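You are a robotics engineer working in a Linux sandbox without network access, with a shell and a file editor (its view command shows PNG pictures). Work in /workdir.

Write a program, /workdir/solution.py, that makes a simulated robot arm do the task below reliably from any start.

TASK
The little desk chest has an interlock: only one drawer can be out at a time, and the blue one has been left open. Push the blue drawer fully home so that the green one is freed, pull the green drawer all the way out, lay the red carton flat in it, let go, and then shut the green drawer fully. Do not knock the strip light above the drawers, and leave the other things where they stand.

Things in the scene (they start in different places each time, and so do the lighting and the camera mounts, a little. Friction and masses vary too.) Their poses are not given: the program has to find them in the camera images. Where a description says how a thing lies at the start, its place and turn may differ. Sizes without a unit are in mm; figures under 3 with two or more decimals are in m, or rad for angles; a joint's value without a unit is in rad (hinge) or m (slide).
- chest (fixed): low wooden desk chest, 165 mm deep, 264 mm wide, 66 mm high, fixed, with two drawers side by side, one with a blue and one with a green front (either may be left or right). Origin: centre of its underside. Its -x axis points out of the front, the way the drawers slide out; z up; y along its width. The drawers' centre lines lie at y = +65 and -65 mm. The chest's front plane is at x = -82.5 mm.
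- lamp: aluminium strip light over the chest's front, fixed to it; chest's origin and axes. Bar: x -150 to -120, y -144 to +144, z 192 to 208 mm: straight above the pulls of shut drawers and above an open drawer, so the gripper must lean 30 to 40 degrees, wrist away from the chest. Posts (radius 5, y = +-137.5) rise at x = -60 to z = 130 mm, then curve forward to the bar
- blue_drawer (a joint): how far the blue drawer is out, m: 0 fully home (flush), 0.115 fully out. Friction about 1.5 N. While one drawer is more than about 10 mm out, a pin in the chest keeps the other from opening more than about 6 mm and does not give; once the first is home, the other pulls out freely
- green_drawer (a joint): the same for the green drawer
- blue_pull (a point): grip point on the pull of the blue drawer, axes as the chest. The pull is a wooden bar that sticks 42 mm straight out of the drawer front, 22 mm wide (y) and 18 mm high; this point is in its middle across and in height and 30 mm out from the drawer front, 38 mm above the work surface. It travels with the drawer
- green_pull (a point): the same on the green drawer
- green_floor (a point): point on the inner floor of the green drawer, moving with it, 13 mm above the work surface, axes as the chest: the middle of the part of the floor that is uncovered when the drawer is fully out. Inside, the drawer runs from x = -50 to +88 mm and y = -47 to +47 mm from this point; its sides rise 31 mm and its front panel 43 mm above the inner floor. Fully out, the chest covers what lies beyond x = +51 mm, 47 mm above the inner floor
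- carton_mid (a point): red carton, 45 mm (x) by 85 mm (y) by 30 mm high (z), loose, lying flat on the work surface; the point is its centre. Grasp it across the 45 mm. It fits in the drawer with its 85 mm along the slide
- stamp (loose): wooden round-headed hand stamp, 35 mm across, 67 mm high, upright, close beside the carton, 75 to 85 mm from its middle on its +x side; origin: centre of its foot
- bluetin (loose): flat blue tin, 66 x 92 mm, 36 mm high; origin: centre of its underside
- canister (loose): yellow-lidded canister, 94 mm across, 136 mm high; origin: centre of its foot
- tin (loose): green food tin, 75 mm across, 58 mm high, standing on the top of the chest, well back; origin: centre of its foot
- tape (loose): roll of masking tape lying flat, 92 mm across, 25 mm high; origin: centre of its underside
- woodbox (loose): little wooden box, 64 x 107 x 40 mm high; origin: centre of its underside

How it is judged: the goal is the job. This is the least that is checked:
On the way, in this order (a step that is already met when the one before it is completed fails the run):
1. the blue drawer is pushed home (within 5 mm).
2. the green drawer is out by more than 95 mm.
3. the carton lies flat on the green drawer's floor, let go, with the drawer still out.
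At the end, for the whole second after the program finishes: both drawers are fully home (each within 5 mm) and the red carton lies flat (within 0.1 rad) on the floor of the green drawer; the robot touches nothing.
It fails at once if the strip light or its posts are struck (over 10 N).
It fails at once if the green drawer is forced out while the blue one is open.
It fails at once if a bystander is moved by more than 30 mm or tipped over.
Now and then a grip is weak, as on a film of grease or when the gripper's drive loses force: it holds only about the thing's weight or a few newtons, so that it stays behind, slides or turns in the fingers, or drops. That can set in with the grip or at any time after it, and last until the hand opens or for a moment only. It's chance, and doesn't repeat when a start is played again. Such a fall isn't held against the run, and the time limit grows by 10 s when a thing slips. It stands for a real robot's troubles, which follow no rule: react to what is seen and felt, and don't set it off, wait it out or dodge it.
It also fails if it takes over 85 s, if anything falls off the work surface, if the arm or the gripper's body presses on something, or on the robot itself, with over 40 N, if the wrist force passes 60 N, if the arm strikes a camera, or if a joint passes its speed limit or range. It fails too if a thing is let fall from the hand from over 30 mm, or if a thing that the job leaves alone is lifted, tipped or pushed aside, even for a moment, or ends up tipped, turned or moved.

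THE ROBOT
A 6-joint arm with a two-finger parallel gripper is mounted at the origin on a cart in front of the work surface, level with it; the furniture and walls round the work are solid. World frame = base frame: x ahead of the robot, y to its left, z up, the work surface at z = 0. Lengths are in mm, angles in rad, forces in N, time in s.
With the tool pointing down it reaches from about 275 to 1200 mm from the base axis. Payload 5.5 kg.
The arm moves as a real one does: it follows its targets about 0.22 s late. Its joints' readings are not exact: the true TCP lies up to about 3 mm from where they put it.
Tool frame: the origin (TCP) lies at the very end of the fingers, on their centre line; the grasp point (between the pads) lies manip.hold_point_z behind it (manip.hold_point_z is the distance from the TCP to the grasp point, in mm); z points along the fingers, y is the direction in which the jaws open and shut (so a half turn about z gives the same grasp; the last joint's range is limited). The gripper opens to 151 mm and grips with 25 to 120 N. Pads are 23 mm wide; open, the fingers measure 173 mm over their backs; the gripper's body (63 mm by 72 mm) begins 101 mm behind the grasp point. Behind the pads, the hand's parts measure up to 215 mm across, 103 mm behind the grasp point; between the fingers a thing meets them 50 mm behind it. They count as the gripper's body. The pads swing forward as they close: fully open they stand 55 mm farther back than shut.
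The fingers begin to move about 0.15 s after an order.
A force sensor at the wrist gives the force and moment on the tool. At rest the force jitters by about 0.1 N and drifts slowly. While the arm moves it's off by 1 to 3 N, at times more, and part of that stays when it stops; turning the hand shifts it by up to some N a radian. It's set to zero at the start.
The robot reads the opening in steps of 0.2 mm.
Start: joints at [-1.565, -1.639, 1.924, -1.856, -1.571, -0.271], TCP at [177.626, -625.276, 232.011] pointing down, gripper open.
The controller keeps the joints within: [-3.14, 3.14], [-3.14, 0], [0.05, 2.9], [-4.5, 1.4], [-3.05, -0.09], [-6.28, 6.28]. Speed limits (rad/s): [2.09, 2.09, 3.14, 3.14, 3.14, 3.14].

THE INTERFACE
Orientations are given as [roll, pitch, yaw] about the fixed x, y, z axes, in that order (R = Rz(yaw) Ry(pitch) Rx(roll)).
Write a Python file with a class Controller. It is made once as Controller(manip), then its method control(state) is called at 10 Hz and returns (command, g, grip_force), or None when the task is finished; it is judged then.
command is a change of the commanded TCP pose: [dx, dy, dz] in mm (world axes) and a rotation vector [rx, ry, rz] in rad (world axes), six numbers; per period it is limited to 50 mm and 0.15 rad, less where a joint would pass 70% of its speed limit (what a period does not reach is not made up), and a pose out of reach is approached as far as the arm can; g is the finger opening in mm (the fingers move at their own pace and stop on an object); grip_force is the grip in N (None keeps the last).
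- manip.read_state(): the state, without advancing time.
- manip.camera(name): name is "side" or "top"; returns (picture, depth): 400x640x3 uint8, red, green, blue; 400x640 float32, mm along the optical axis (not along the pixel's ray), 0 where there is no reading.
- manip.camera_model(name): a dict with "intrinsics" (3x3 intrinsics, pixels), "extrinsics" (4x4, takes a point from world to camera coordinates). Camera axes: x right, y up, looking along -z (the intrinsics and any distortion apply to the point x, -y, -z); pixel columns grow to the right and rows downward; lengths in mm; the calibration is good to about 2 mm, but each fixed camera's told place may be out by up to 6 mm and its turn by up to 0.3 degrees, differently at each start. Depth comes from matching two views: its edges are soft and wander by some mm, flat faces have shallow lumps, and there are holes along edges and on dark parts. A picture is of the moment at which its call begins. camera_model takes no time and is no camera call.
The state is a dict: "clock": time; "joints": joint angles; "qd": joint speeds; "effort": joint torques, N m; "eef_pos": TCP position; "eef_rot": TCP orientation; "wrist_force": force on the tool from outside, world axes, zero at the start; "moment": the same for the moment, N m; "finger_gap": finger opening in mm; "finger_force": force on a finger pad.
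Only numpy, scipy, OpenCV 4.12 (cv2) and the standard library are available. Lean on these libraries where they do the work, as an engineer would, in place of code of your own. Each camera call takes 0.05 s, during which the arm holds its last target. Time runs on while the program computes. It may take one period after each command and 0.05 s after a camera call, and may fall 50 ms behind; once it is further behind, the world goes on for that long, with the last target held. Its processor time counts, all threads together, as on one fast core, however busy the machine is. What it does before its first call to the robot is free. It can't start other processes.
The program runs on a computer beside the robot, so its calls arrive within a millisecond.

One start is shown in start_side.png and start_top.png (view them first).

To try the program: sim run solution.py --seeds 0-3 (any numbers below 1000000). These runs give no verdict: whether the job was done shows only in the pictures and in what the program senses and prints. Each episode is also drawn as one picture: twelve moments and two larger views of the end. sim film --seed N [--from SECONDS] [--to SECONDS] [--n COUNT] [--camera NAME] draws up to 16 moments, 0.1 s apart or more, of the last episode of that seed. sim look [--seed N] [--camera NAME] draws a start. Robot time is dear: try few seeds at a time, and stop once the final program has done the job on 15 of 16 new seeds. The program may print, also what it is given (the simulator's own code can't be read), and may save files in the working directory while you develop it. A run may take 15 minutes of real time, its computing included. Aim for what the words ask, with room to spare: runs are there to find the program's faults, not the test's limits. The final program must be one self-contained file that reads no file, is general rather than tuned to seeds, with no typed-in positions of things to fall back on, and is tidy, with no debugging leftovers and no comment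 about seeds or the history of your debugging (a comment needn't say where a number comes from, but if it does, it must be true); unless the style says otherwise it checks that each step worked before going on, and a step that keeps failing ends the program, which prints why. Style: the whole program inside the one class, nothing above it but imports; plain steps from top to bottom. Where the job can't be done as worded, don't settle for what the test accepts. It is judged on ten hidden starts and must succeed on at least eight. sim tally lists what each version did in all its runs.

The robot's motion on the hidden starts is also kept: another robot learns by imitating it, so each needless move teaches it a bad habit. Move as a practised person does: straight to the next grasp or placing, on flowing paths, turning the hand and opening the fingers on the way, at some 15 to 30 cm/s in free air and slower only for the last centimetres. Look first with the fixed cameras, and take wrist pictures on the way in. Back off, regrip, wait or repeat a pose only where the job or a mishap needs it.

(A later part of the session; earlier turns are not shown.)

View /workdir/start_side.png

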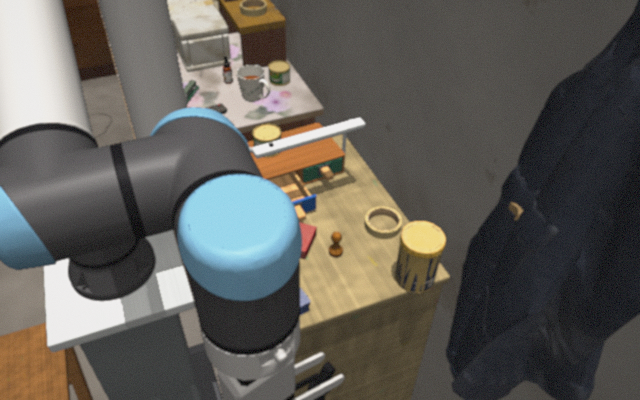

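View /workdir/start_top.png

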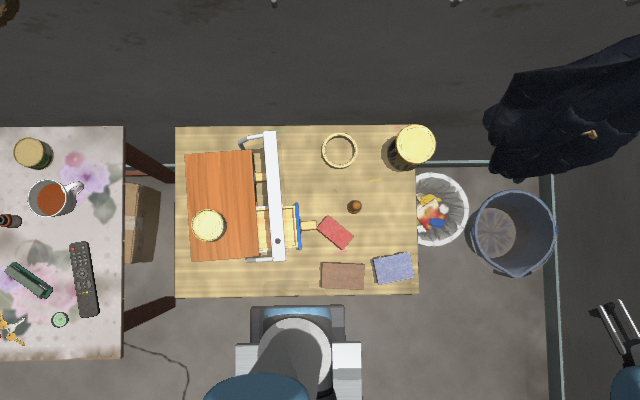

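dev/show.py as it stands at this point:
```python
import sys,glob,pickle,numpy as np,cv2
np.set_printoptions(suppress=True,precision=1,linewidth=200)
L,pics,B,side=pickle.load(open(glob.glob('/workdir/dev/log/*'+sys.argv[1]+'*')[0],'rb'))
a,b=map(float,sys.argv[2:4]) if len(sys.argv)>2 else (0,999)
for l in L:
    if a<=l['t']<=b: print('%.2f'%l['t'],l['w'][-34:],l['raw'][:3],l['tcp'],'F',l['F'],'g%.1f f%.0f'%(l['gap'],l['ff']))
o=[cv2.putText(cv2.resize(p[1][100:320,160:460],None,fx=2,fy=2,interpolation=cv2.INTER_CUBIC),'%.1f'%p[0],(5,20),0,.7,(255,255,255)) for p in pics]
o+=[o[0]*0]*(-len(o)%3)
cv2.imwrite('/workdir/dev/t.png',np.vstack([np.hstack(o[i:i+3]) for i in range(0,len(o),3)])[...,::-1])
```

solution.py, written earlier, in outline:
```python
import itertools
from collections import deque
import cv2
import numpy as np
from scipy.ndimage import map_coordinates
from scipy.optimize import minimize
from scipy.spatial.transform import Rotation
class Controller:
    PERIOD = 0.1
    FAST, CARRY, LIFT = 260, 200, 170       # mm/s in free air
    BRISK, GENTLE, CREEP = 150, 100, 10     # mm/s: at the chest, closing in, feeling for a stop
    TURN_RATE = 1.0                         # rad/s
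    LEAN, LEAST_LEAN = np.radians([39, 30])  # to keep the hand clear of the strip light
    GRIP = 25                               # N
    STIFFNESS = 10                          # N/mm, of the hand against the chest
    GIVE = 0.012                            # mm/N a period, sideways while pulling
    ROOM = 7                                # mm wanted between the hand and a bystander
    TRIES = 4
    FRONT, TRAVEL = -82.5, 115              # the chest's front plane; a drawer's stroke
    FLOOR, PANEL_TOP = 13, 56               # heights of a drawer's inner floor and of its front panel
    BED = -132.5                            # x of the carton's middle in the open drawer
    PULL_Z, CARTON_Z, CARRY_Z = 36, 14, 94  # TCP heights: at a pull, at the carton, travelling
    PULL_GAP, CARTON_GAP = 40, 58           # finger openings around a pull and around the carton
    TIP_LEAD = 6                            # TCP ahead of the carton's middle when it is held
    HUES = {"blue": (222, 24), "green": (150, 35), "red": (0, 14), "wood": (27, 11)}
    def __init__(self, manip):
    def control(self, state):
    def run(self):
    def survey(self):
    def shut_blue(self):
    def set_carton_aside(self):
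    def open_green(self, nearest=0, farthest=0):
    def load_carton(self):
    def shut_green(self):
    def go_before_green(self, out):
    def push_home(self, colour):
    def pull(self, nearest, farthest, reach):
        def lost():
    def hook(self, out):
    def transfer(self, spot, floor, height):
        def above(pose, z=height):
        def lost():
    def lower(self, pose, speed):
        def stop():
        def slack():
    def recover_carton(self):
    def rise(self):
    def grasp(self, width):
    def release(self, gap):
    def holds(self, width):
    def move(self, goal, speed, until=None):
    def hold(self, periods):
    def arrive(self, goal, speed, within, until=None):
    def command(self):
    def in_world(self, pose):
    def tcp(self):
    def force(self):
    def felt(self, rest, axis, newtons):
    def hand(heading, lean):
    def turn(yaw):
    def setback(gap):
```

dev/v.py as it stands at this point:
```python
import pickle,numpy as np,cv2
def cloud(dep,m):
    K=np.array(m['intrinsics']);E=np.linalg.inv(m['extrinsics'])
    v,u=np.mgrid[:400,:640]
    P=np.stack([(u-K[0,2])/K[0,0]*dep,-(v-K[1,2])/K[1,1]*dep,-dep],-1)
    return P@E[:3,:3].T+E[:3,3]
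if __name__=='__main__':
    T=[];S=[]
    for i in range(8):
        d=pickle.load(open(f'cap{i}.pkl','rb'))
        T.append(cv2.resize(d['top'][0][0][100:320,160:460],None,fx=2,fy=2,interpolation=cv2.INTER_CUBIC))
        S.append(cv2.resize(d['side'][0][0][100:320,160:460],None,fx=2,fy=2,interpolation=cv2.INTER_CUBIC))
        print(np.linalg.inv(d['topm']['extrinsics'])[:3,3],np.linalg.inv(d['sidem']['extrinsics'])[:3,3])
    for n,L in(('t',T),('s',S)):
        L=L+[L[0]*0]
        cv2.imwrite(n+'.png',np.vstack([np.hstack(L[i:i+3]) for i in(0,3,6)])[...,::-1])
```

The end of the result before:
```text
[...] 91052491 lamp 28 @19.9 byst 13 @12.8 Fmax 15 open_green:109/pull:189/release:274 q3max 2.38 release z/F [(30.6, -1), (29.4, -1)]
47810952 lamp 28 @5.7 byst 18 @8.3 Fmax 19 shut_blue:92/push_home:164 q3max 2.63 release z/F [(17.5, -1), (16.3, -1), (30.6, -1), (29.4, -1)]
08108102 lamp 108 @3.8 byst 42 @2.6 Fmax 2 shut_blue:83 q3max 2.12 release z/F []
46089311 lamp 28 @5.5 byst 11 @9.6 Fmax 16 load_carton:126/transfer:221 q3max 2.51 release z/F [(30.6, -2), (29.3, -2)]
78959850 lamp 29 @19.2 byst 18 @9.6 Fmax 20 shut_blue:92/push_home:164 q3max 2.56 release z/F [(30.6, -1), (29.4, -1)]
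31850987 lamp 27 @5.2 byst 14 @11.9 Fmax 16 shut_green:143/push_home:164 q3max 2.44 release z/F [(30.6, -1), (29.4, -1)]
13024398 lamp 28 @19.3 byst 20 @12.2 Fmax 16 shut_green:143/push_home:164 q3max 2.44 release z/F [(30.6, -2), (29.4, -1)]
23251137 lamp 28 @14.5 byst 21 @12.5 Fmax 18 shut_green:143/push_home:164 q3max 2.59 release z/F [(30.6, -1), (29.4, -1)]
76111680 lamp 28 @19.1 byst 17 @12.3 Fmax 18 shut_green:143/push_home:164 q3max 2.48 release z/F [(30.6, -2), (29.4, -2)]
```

```bash
cd /workdir; python3 dev/show.py 08108102 99 99; python3 - <<'E'
import pickle,glob,numpy as np
L,p,B,s=pickle.load(open(glob.glob('/workdir/dev/log/*08108102*')[0],'rb'))
import cv2
cv2.imwrite('/workdir/dev/c.png',np.hstack([cv2.resize(q[1][130:210,290:380],None,fx=8,fy=8,interpolation=cv2.INTER_NEAREST) for q in(p[1],p[-1])])[...,::-1])
print(p[-1][1][150:185,315:338,0])
E
```

View /workdir/dev/c.png

View /workdir/dev/chk0.png

View /workdir/dev/chk1.png

```text
[[204 202 197 193 189 187 185 185 187 187 193 195 198 201 204 206 209 211
  213 214 172 229 236]
 [214 212 208 204 199 198 196 195 197 196 200 203 204 210 209 212 216 219
  221 221 161 224 231]
 [216 213 209 206 202 201 197 197 200 199 202 204 206 209 211 213 217 219
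  220 223 166 221 232]
 [213 208 205 203 202 196 195 194 195 196 198 201 203 206 208 212 213 218
  219 222 164 192 232]
 [214 212 206 205 203 201 201 199 196 198 200 203 204 205 211 209 213 215
  218 220 157 187 245]
 [214 218 216 212 211 210 207 209 208 208 210 208 210 214 217 219 220 222
  223 225 201 160 140]
 [150 211 212 214 210 209 207 207 210 210 211 209 212 214 218 218 219 221
  222 205 202 124  81]
 [137 205 209 205 206 203 200 201 203 204 207 204 207 208 210 212 215 217
  195 193 195 138  82]
 [137 205 208 206 203 204 203 202 206 204 204 207 206 207 178 173 144 142
  128 108  93  82  79]
 [138 203 208 205 206 202 202 205 205 207 208 176 110  98  90  89  83  83
   80  75  73  75  83]
 [137 203 207 205 204 203 204 206 208 187 185 130  85  74  74  76  73  75
   77  72  73  75  81]
 [139 206 209 207 204 204 206 204 209 185 184 128  83  77  77  75  73  77
   75  77  75  74  72]
 [142 210 214 212 213 213 211 215 216 195 191 112  77  77  74  75  79  75
   73  75  73  72  69]
 [142 213 216 215 213 218 217 216 219 197 193 131  98  78  75  74  72  73
   72  70  70  71  70]
 [139 209 212 212 209 210 212 213 216 214 215 188 182 180 154 118  91  73
   71  70  70  87 112]
 [137 200 205 204 203 207 207 208 211 211 212 209 208 208 205 183 177 203
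  203 205 206 208 211]
 [135 198 203 205 202 205 203 206 206 208 210 209 210 206 208 205 205 209
  210 211 210 212 213]
 [132 174 177 200 202 203 203 205 205 209 210 208 210 209 211 210 213 211
  212 212 213 215 214]
 [240 238 242 242 241 229 221 209 203 199 211 190 210 212 214 215 216 214
  217 216 215 218 218]
 [246 246 247 247 246 246 245 245 243 242 240 240 230 213 211 213 214 217
  217 215 216 217 215]
 [245 245 244 245 246 246 246 246 246 245 246 247 230 191 208 211 217 215
  215 214 216 214 214]
 [244 244 244 244 244 244 245 245 245 245 245 246 230 190 209 217 217 219
  219 220 218 218 218]
 [249 246 245 245 245 245 245 245 244 245 244 246 227 188 213 216 219 221
  221 221 221 221 220]
 [252 248 248 248 247 247 247 246 247 246 246 246 220 207 213 216 219 220
  221 159 211 218 219]
 [247 247 247 248 248 247 247 248 248 248 248 247 218 208 210 213 156 147
  145 140 148 147 147]
 [210 219 223 225 227 229 186 234 241 242 245 244 196 146 198 208 145 137
  136 137 136 134 134]
 [124 126 129 129 135 146 152 177 190 202 209 213 146 133 138 200 146 135
  136 135 135 136 133]
 [130 130 129 125 123 124 122 126 122 121 122 130 132 135 135 141 137 134
  136 135 136 136 135]
 [133 133 132 132 132 131 131 128 129 131 131 114 113 113 113 114 115 116
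  115 107 132 136 116]
 [132 129 131 129 130 130 129 128 111 111  96  94  93  86  86  95  83  82
   79  81  81  88  86]
 [132 132 129 128 125 126 128 128 112 109  83  77  79  79  75  78  78  77
   76  72  82  82  79]
 [129 130 128 130 129 127 126 128 110 101  84  75  79  79  77  78  78  77
   78  76  83  80  76]
 [133 132 133 131 129 133 129 131 115 101  83  80  80  80  79  77  76  77
   76  76  78  79  76]
 [135 196 203 200 200 200 200 142 132 133  86  78  78  76  79  77  75  74
   75  75  77  78  76]
 [202 213 212 213 210 210 208 206 206 207 173 167 134  96  78  74  73  70
   72  76  77  76  76]]
```

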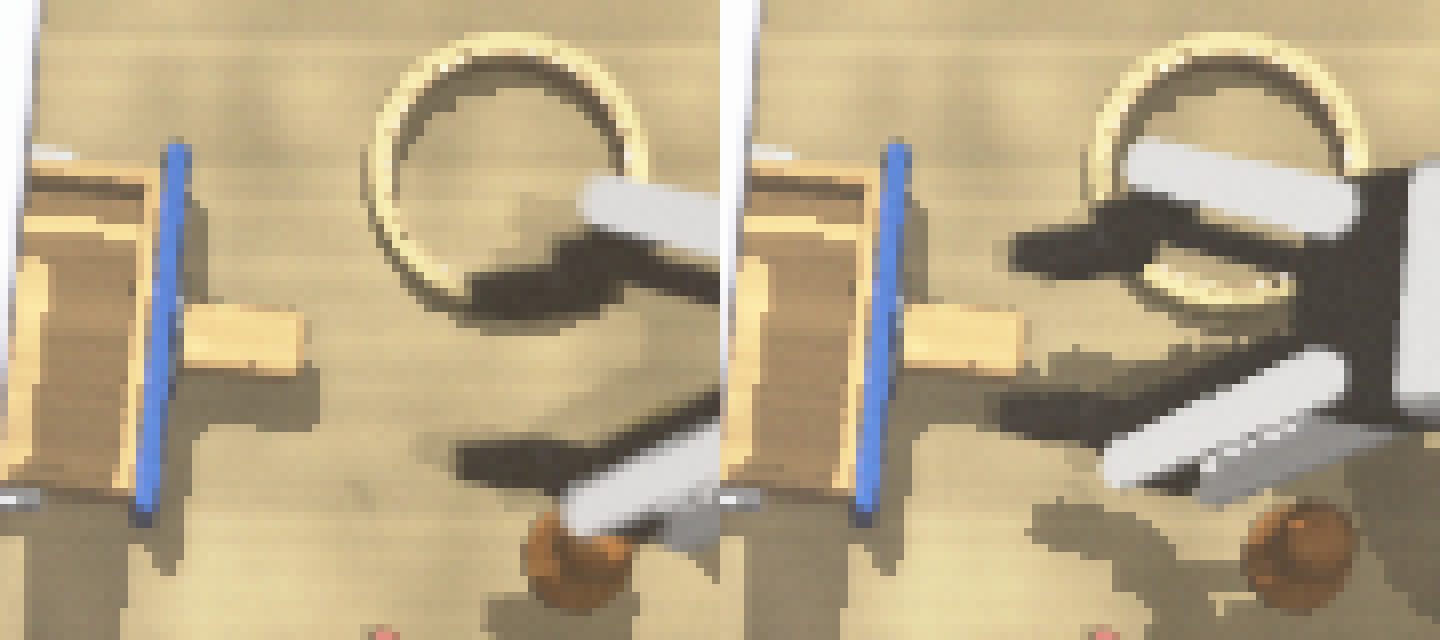

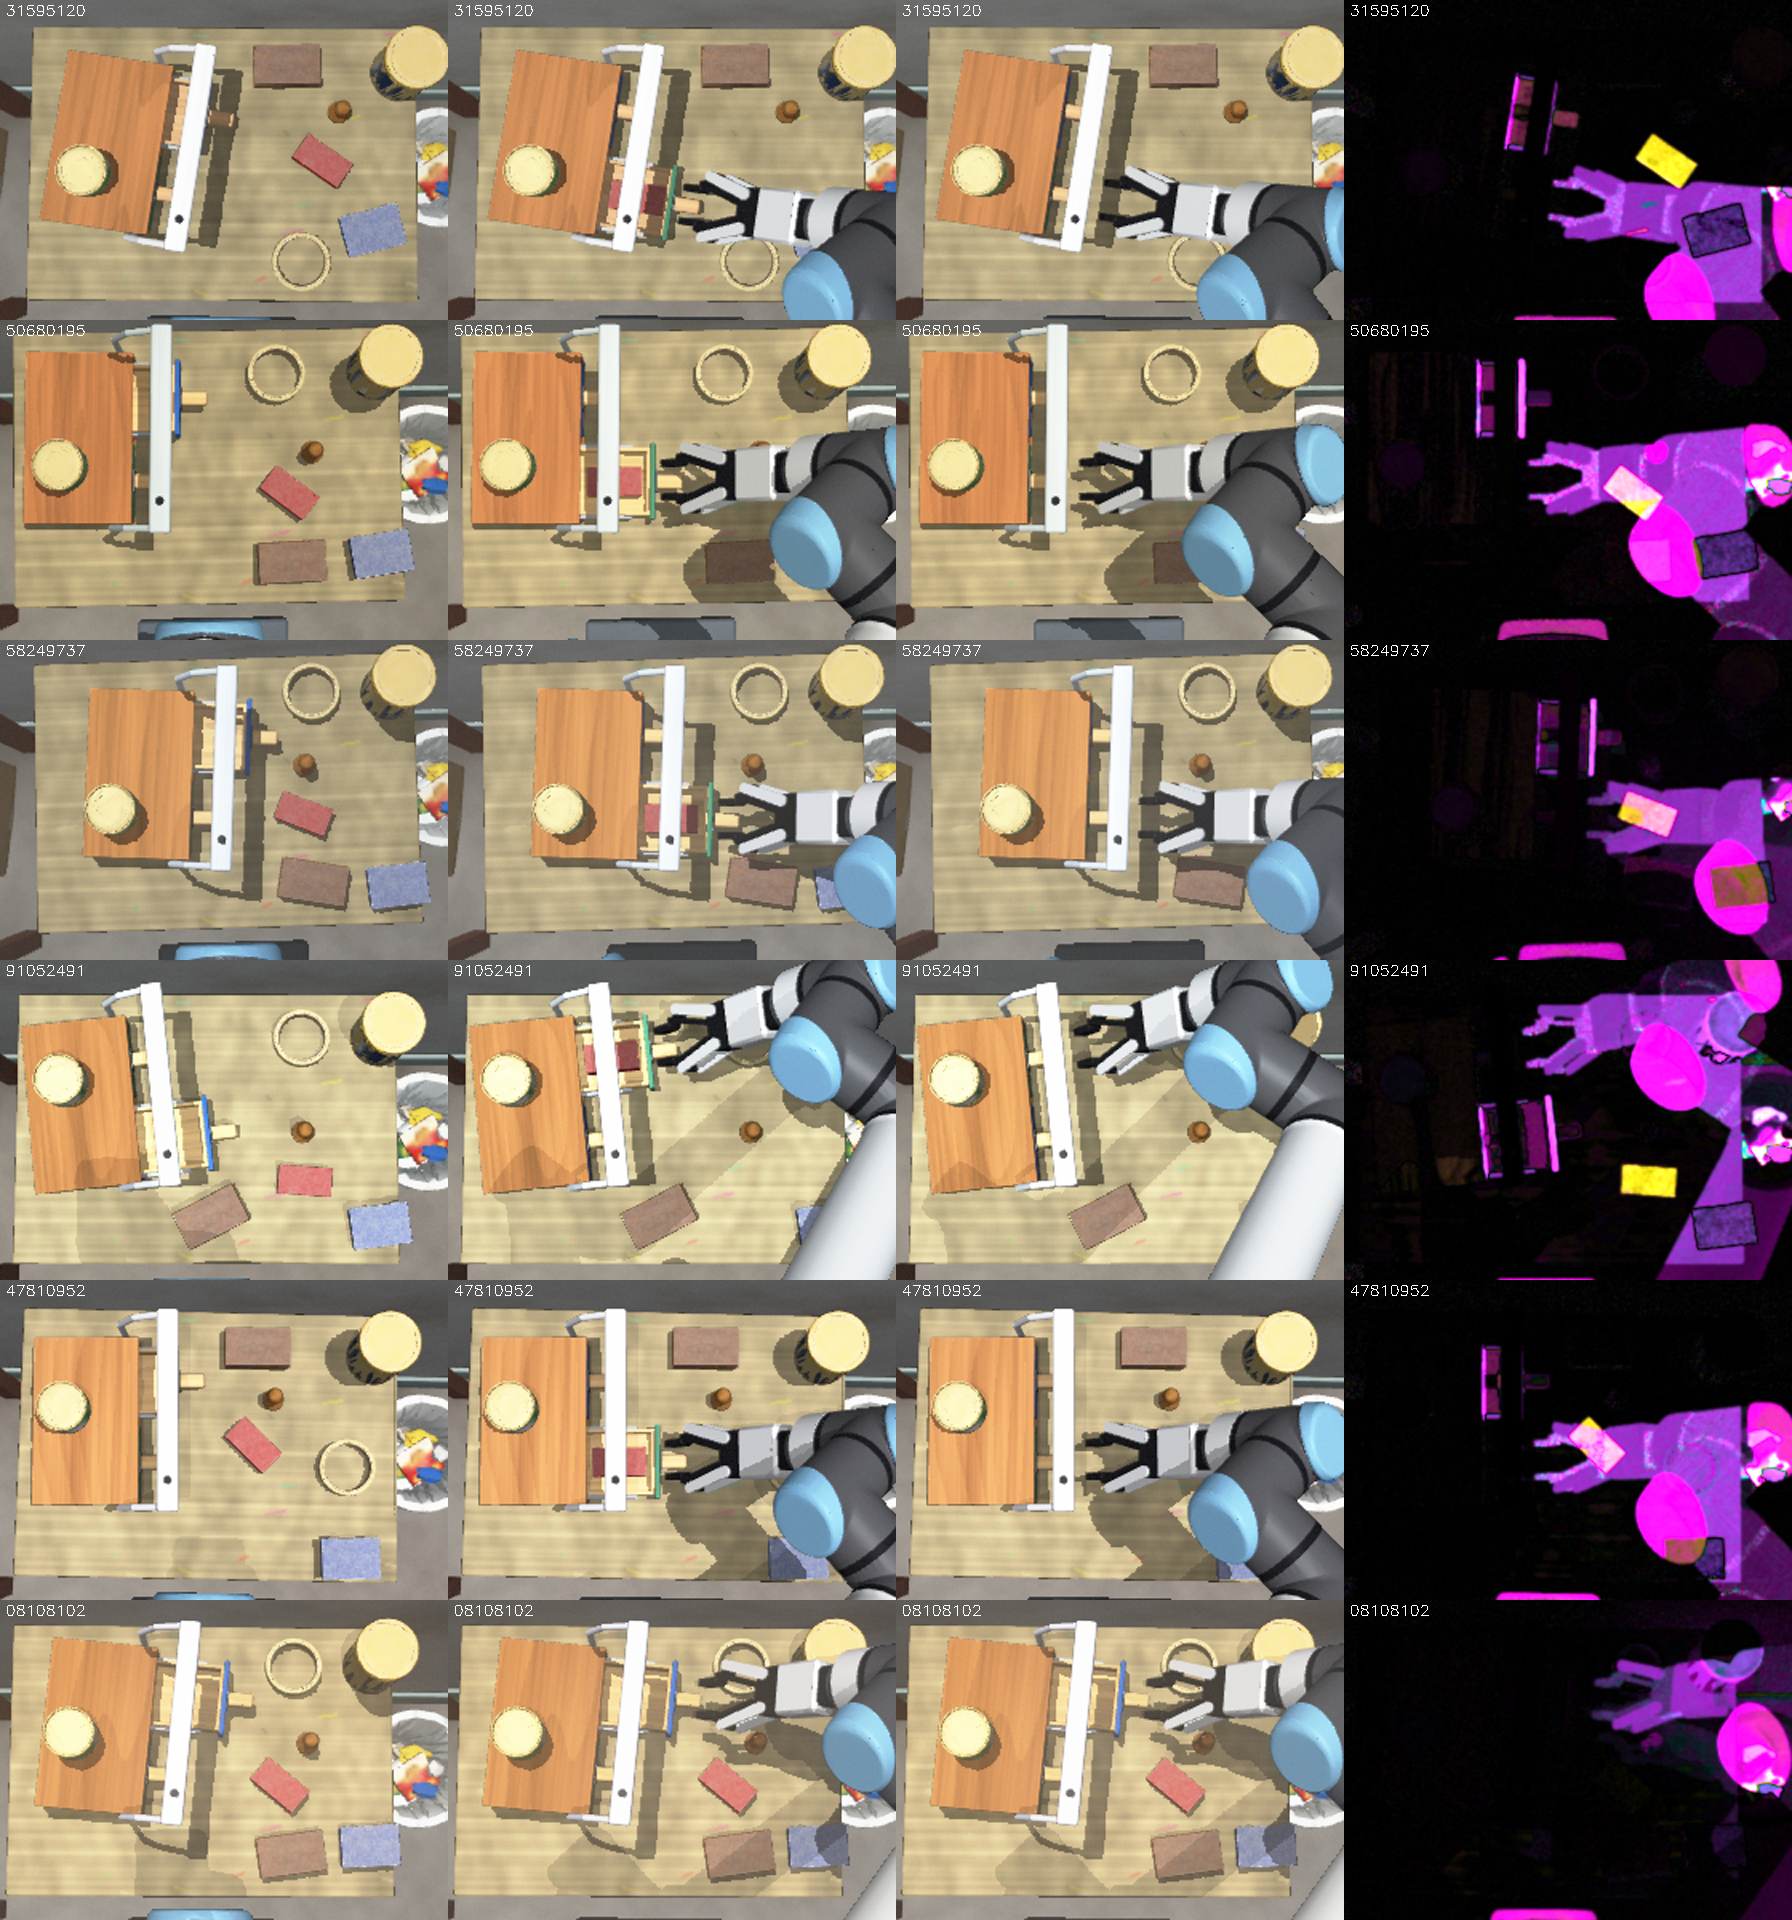

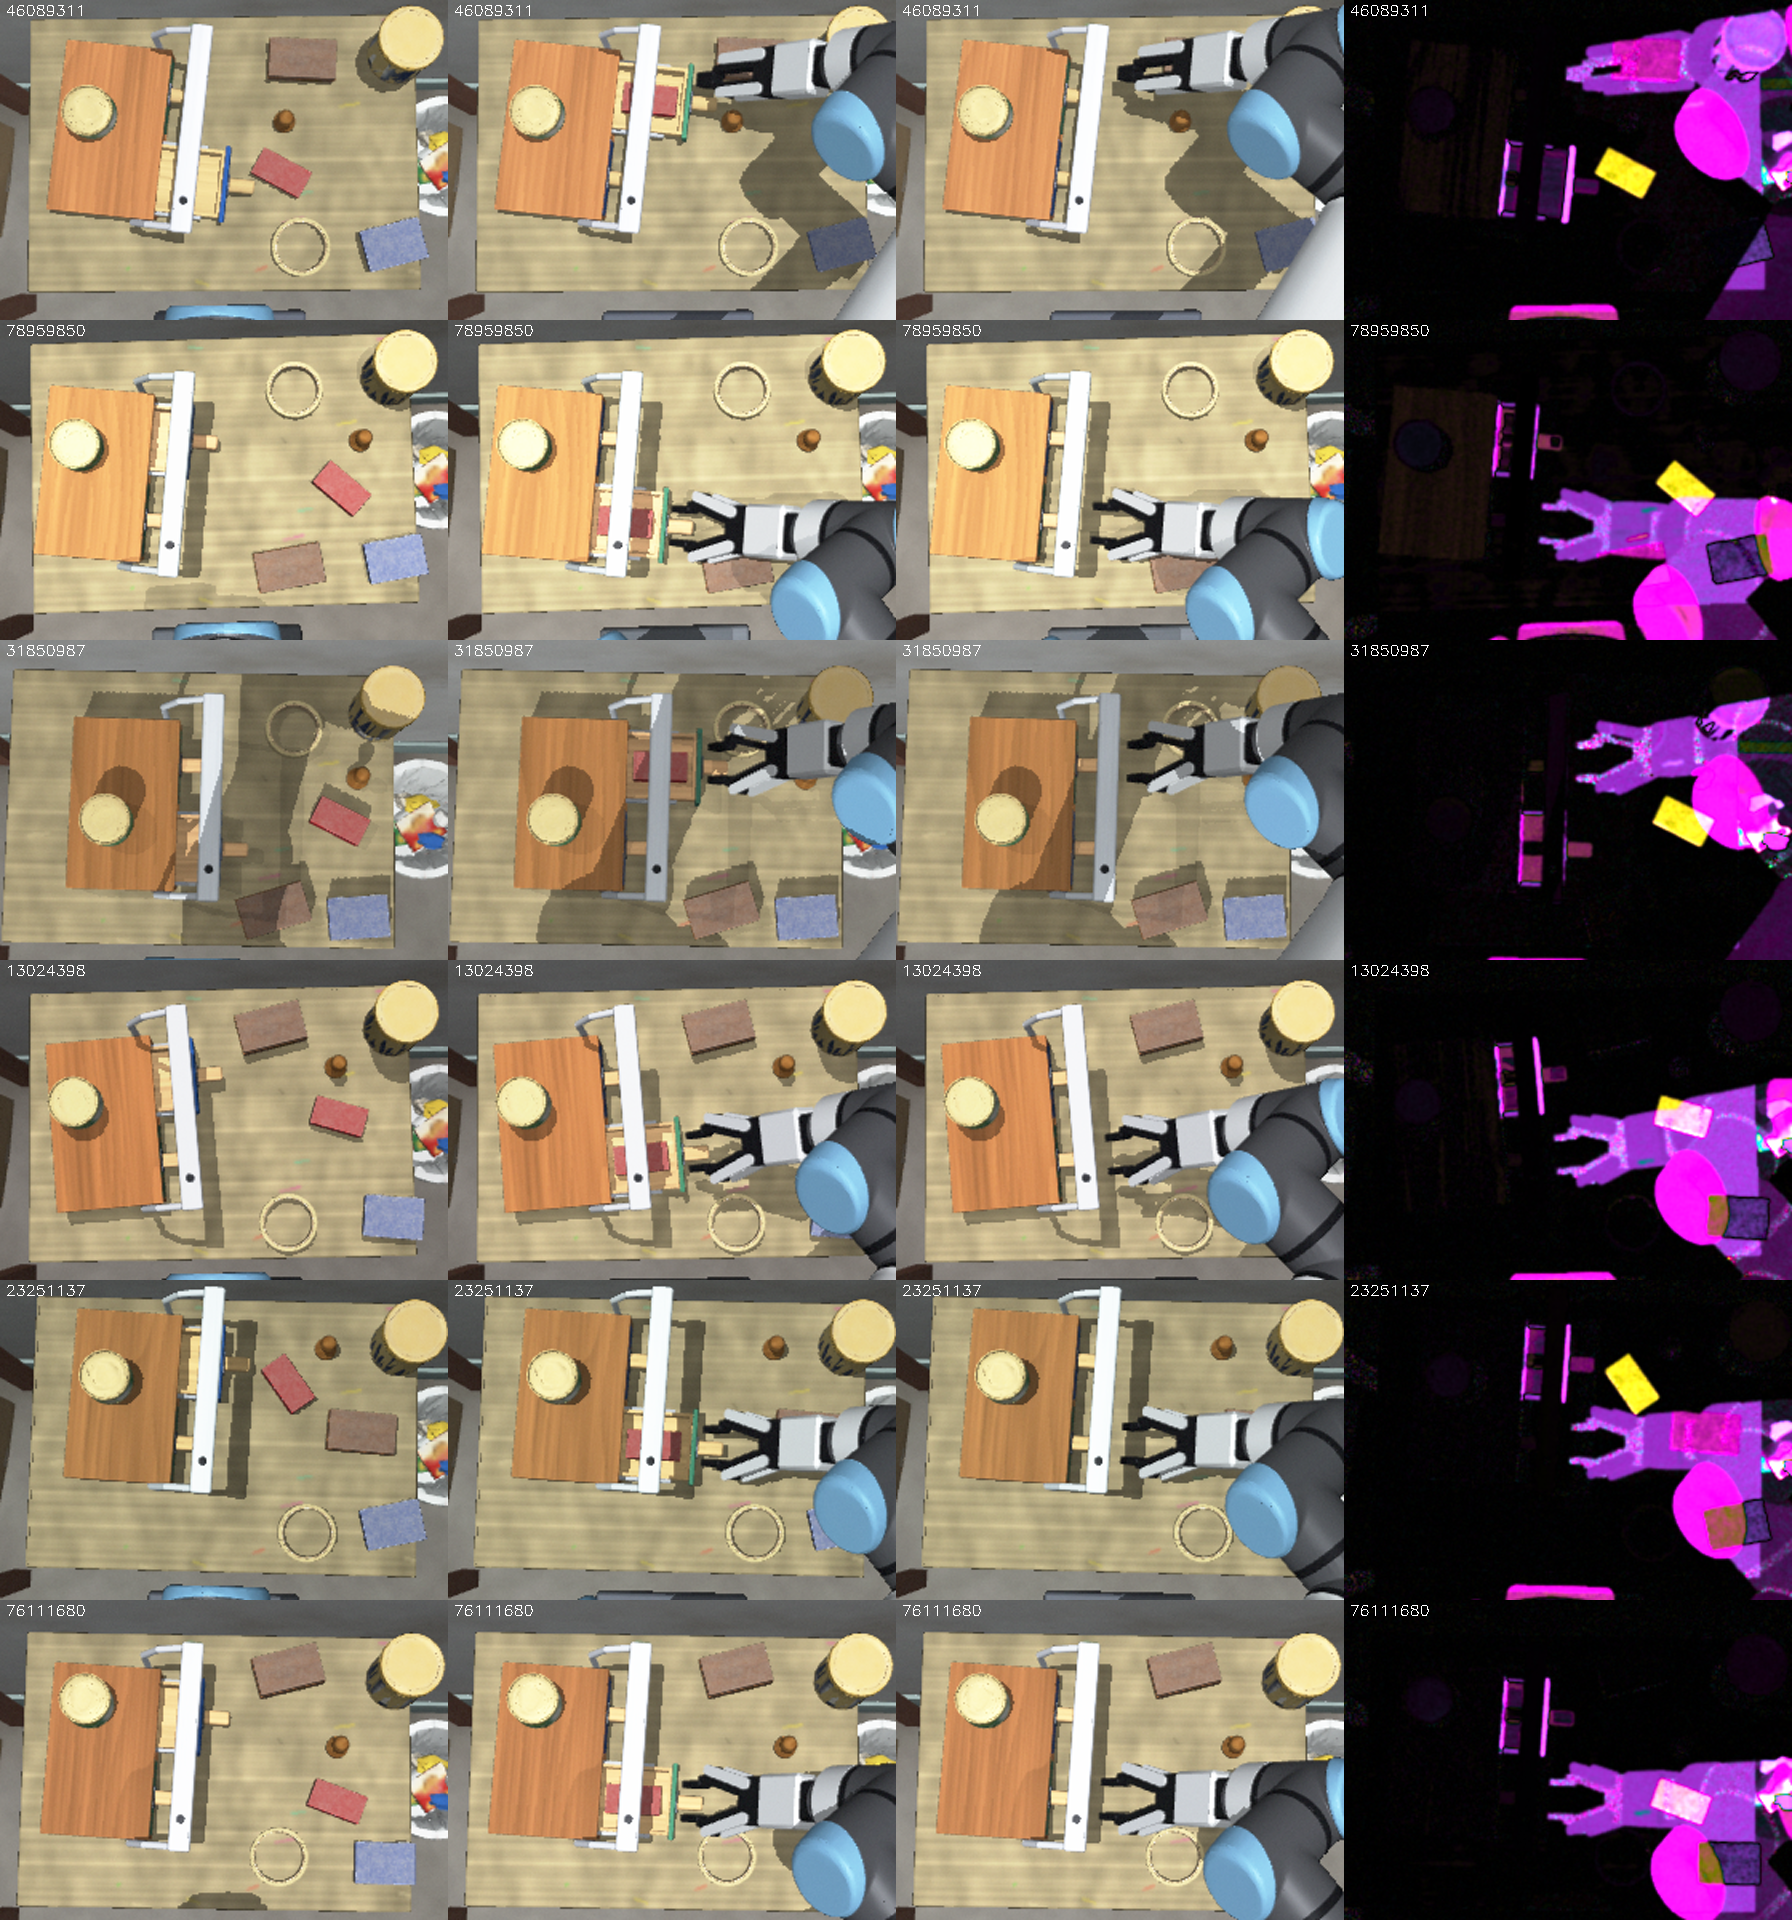

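```bash
cd /workdir/dev; cat > col.py <<'E'
import sys,glob,pickle,numpy as np,cv2
sys.path.insert(0,'/workdir')
from solution import Controller as C
np.set_printoptions(suppress=True,precision=2,linewidth=200)
class M:
    def __init__(s,i): s.d=pickle.load(open(f'cap{i}.pkl','rb'))
    def camera(s,n): return s.d[n][0]
    def camera_model(s,n): return s.d[n+'m']
    def read_state(s): return s.d['st']
def rep(n,c,cart):
    def hs(p):
        h=(c.sample(c.hue,p)+180)%360-180;return np.array([np.median(h),np.median(c.sample(c.sat,p)),np.median(c.sample(c.val,p))])
    print(n,'black',np.percentile(c.picture.min(2),[.1,1]),'chest',hs(c.block([-70,-120,66],[-30,120,66])),'carton',hs(c.block([-10,-10,30],[10,10,30])+[*cart[:2],0]) if cart is not None else '','table',hs(c.block([-400,-150,0],[-200,150,0])))
for i in range(32):
    c=C(M(i));c.state=c.manip.read_state();c.survey();rep(i,c,c.carton)
for f in sorted(glob.glob('log/*'))[-10:]:
    L,pics,B,side=pickle.load(open(f,'rb'));t,c.picture,h,c.eye,c.eye_axes,c.lens=pics[0]
    c.eye,c.eye_axes=pics[1][3:5]
    c.hue,c.sat,c.val=cv2.split(cv2.cvtColor(np.float32(c.picture)/255,cv2.COLOR_RGB2HSV));rep(f[-12:],c,[-295,62] if '08108102' in f else None)
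    if '08108102' in f: cv2.imwrite('c.png',c.picture[...,::-1])
E
python3 col.py
```

View /workdir/dev/c.png

```text
0 black [13. 23.] chest [25.28  0.61  0.78] carton [4.91 0.49 0.76] table [42.23  0.33  0.71]
1 black [14. 26.] chest [28.94  0.58  0.88] carton [3.64 0.47 0.81] table [42.33  0.31  0.74]
2 black [13. 26.] chest [27.49  0.56  0.77] carton [1.61 0.45 0.76] table [41.93  0.28  0.71]
3 black [18. 29.] chest [26.46  0.57  0.8 ] carton [2.96 0.46 0.73] table [43.23  0.29  0.69]
4 black [10. 19.] chest [28.42  0.6   0.89] carton [3.96 0.46 0.91] table [41.84  0.32  0.86]
5 black [11. 22.] chest [29.74  0.55  0.93] carton [3.   0.45 0.91] table [44.81  0.29  0.87]
6 black [13. 19.] chest [28.24  0.54  0.85] carton [3.84 0.44 0.77] table [42.37  0.28  0.72]
7 black [ 7. 17.] chest [26.87  0.59  0.72] carton [2.52 0.46 0.77] table [42.95  0.3   0.71]
8 black [14. 23.] chest [27.78  0.58  0.81] carton [2.07 0.46 0.75] table [42.08  0.29  0.67]
9 black [18. 29.] chest [25.38  0.55  0.86] carton [3.93 0.45 0.79] table [40.32  0.3   0.75]
10 black [22. 28.] chest [27.48  0.55  0.75] carton [3.63 0.43 0.73] table [44.6   0.28  0.69]
11 black [12. 21.] chest [27.54  0.57  0.87] carton [2.02 0.45 0.85] table [44.13  0.28  0.79]
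12 black [18. 26.] chest [26.69  0.58  0.76] carton [2.79 0.46 0.8 ] table [40.74  0.31  0.74]
13 black [16. 21.] chest [29.58  0.53  0.94] carton [5.67 0.43 0.9 ] table [43.52  0.3   0.87]
14 black [12. 20.] chest [30.31  0.55  0.95] carton [3.05 0.45 0.87] table [44.32  0.3   0.82]
15 black [16. 21.] chest [27.2   0.57  0.7 ] carton [6.65 0.48 0.72] table [39.52  0.35  0.67]
16 black [12. 24.] chest [28.    0.59  0.76] carton [3.52 0.47 0.73] table [42.4   0.31  0.67]
17 black [12. 20.] chest [26.75  0.56  0.85] carton [3.17 0.45 0.75] table [41.79  0.3   0.71]
18 black [14. 28.] chest [25.78  0.57  0.64] carton [3.52 0.44 0.66] table [43.04  0.29  0.56]
19 black [12. 19.] chest [27.05  0.53  0.88] carton [2.61 0.44 0.84] table [42.73  0.28  0.78]
20 black [11. 24.] chest [28.11  0.57  0.95] carton [3.03 0.45 0.91] table [41.21  0.31  0.86]
21 black [12. 25.] chest [27.63  0.6   0.52] carton [3.96 0.48 0.69] table [40.72  0.32  0.55]
22 black [ 7. 14.] chest [30.59  0.55  0.93] carton [2.24 0.44 0.87] table [42.16  0.29  0.83]
23 black [29. 33.] chest [27.1   0.54  0.82] carton [4.62 0.44 0.76] table [41.24  0.29  0.65]
24 black [15. 25.] chest [29.46  0.55  0.81] carton [2.25 0.43 0.77] table [44.25  0.27  0.73]
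25 black [10. 19.] chest [26.44  0.58  0.85] carton [2.75 0.46 0.77] table [43.82  0.3   0.72]
26 black [13. 22.] chest [27.67  0.56  0.84] carton [0.83 0.43 0.83] table [44.51  0.26  0.76]
27 black [12. 23.] chest [27.61  0.58  0.82] carton [3.02 0.48 0.76] table [41.28  0.32  0.72]
28 black [12. 19.] chest [25.28  0.52  0.46] carton [1.51 0.44 0.72] table [42.97  0.27  0.66]
29 black [12. 20.] chest [27.57  0.57  0.87] carton [3.41 0.45 0.88] table [45.14  0.3   0.84]
30 black [ 6. 15.] chest [27.85  0.57  0.86] carton [0.6  0.43 0.83] table [46.4   0.26  0.77]
31 black [12. 19.] chest [28.07  0.56  0.65] carton [-10.5    0.42   0.84] table [46.36  0.25  0.78]
58249737.pkl black [26. 30.] chest [28.27  0.55  0.85] carton  table [43.03  0.27  0.69]
91052491.pkl black [12. 23.] chest [29.66  0.57  0.91] carton  table [45.57  0.28  0.84]
47810952.pkl black [14. 23.] chest [29.4   0.55  0.93] carton  table [41.65  0.29  0.81]
08108102.pkl black [25. 30.] chest [28.22  0.54  0.89] carton [6.94 0.44 0.89] table [41.19  0.31  0.85]
46089311.pkl black [21. 26.] chest [25.84  0.56  0.84] carton  table [44.67  0.28  0.7 ]
78959850.pkl black [14. 22.] chest [32.    0.55  0.95] carton  table [44.37  0.29  0.82]
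31850987.pkl black [12. 27.] chest [28.32  0.58  0.7 ] carton  table [43.83  0.29  0.51]
13024398.pkl black [ 9. 17.] chest [25.54  0.6   0.81] carton  table [42.83  0.29  0.71]
23251137.pkl black [11. 20.] chest [29.95  0.57  0.69] carton  table [46.22  0.28  0.64]
76111680.pkl black [13. 23.] chest [25.54  0.57  0.76] carton  table [43.83  0.28  0.73]
```

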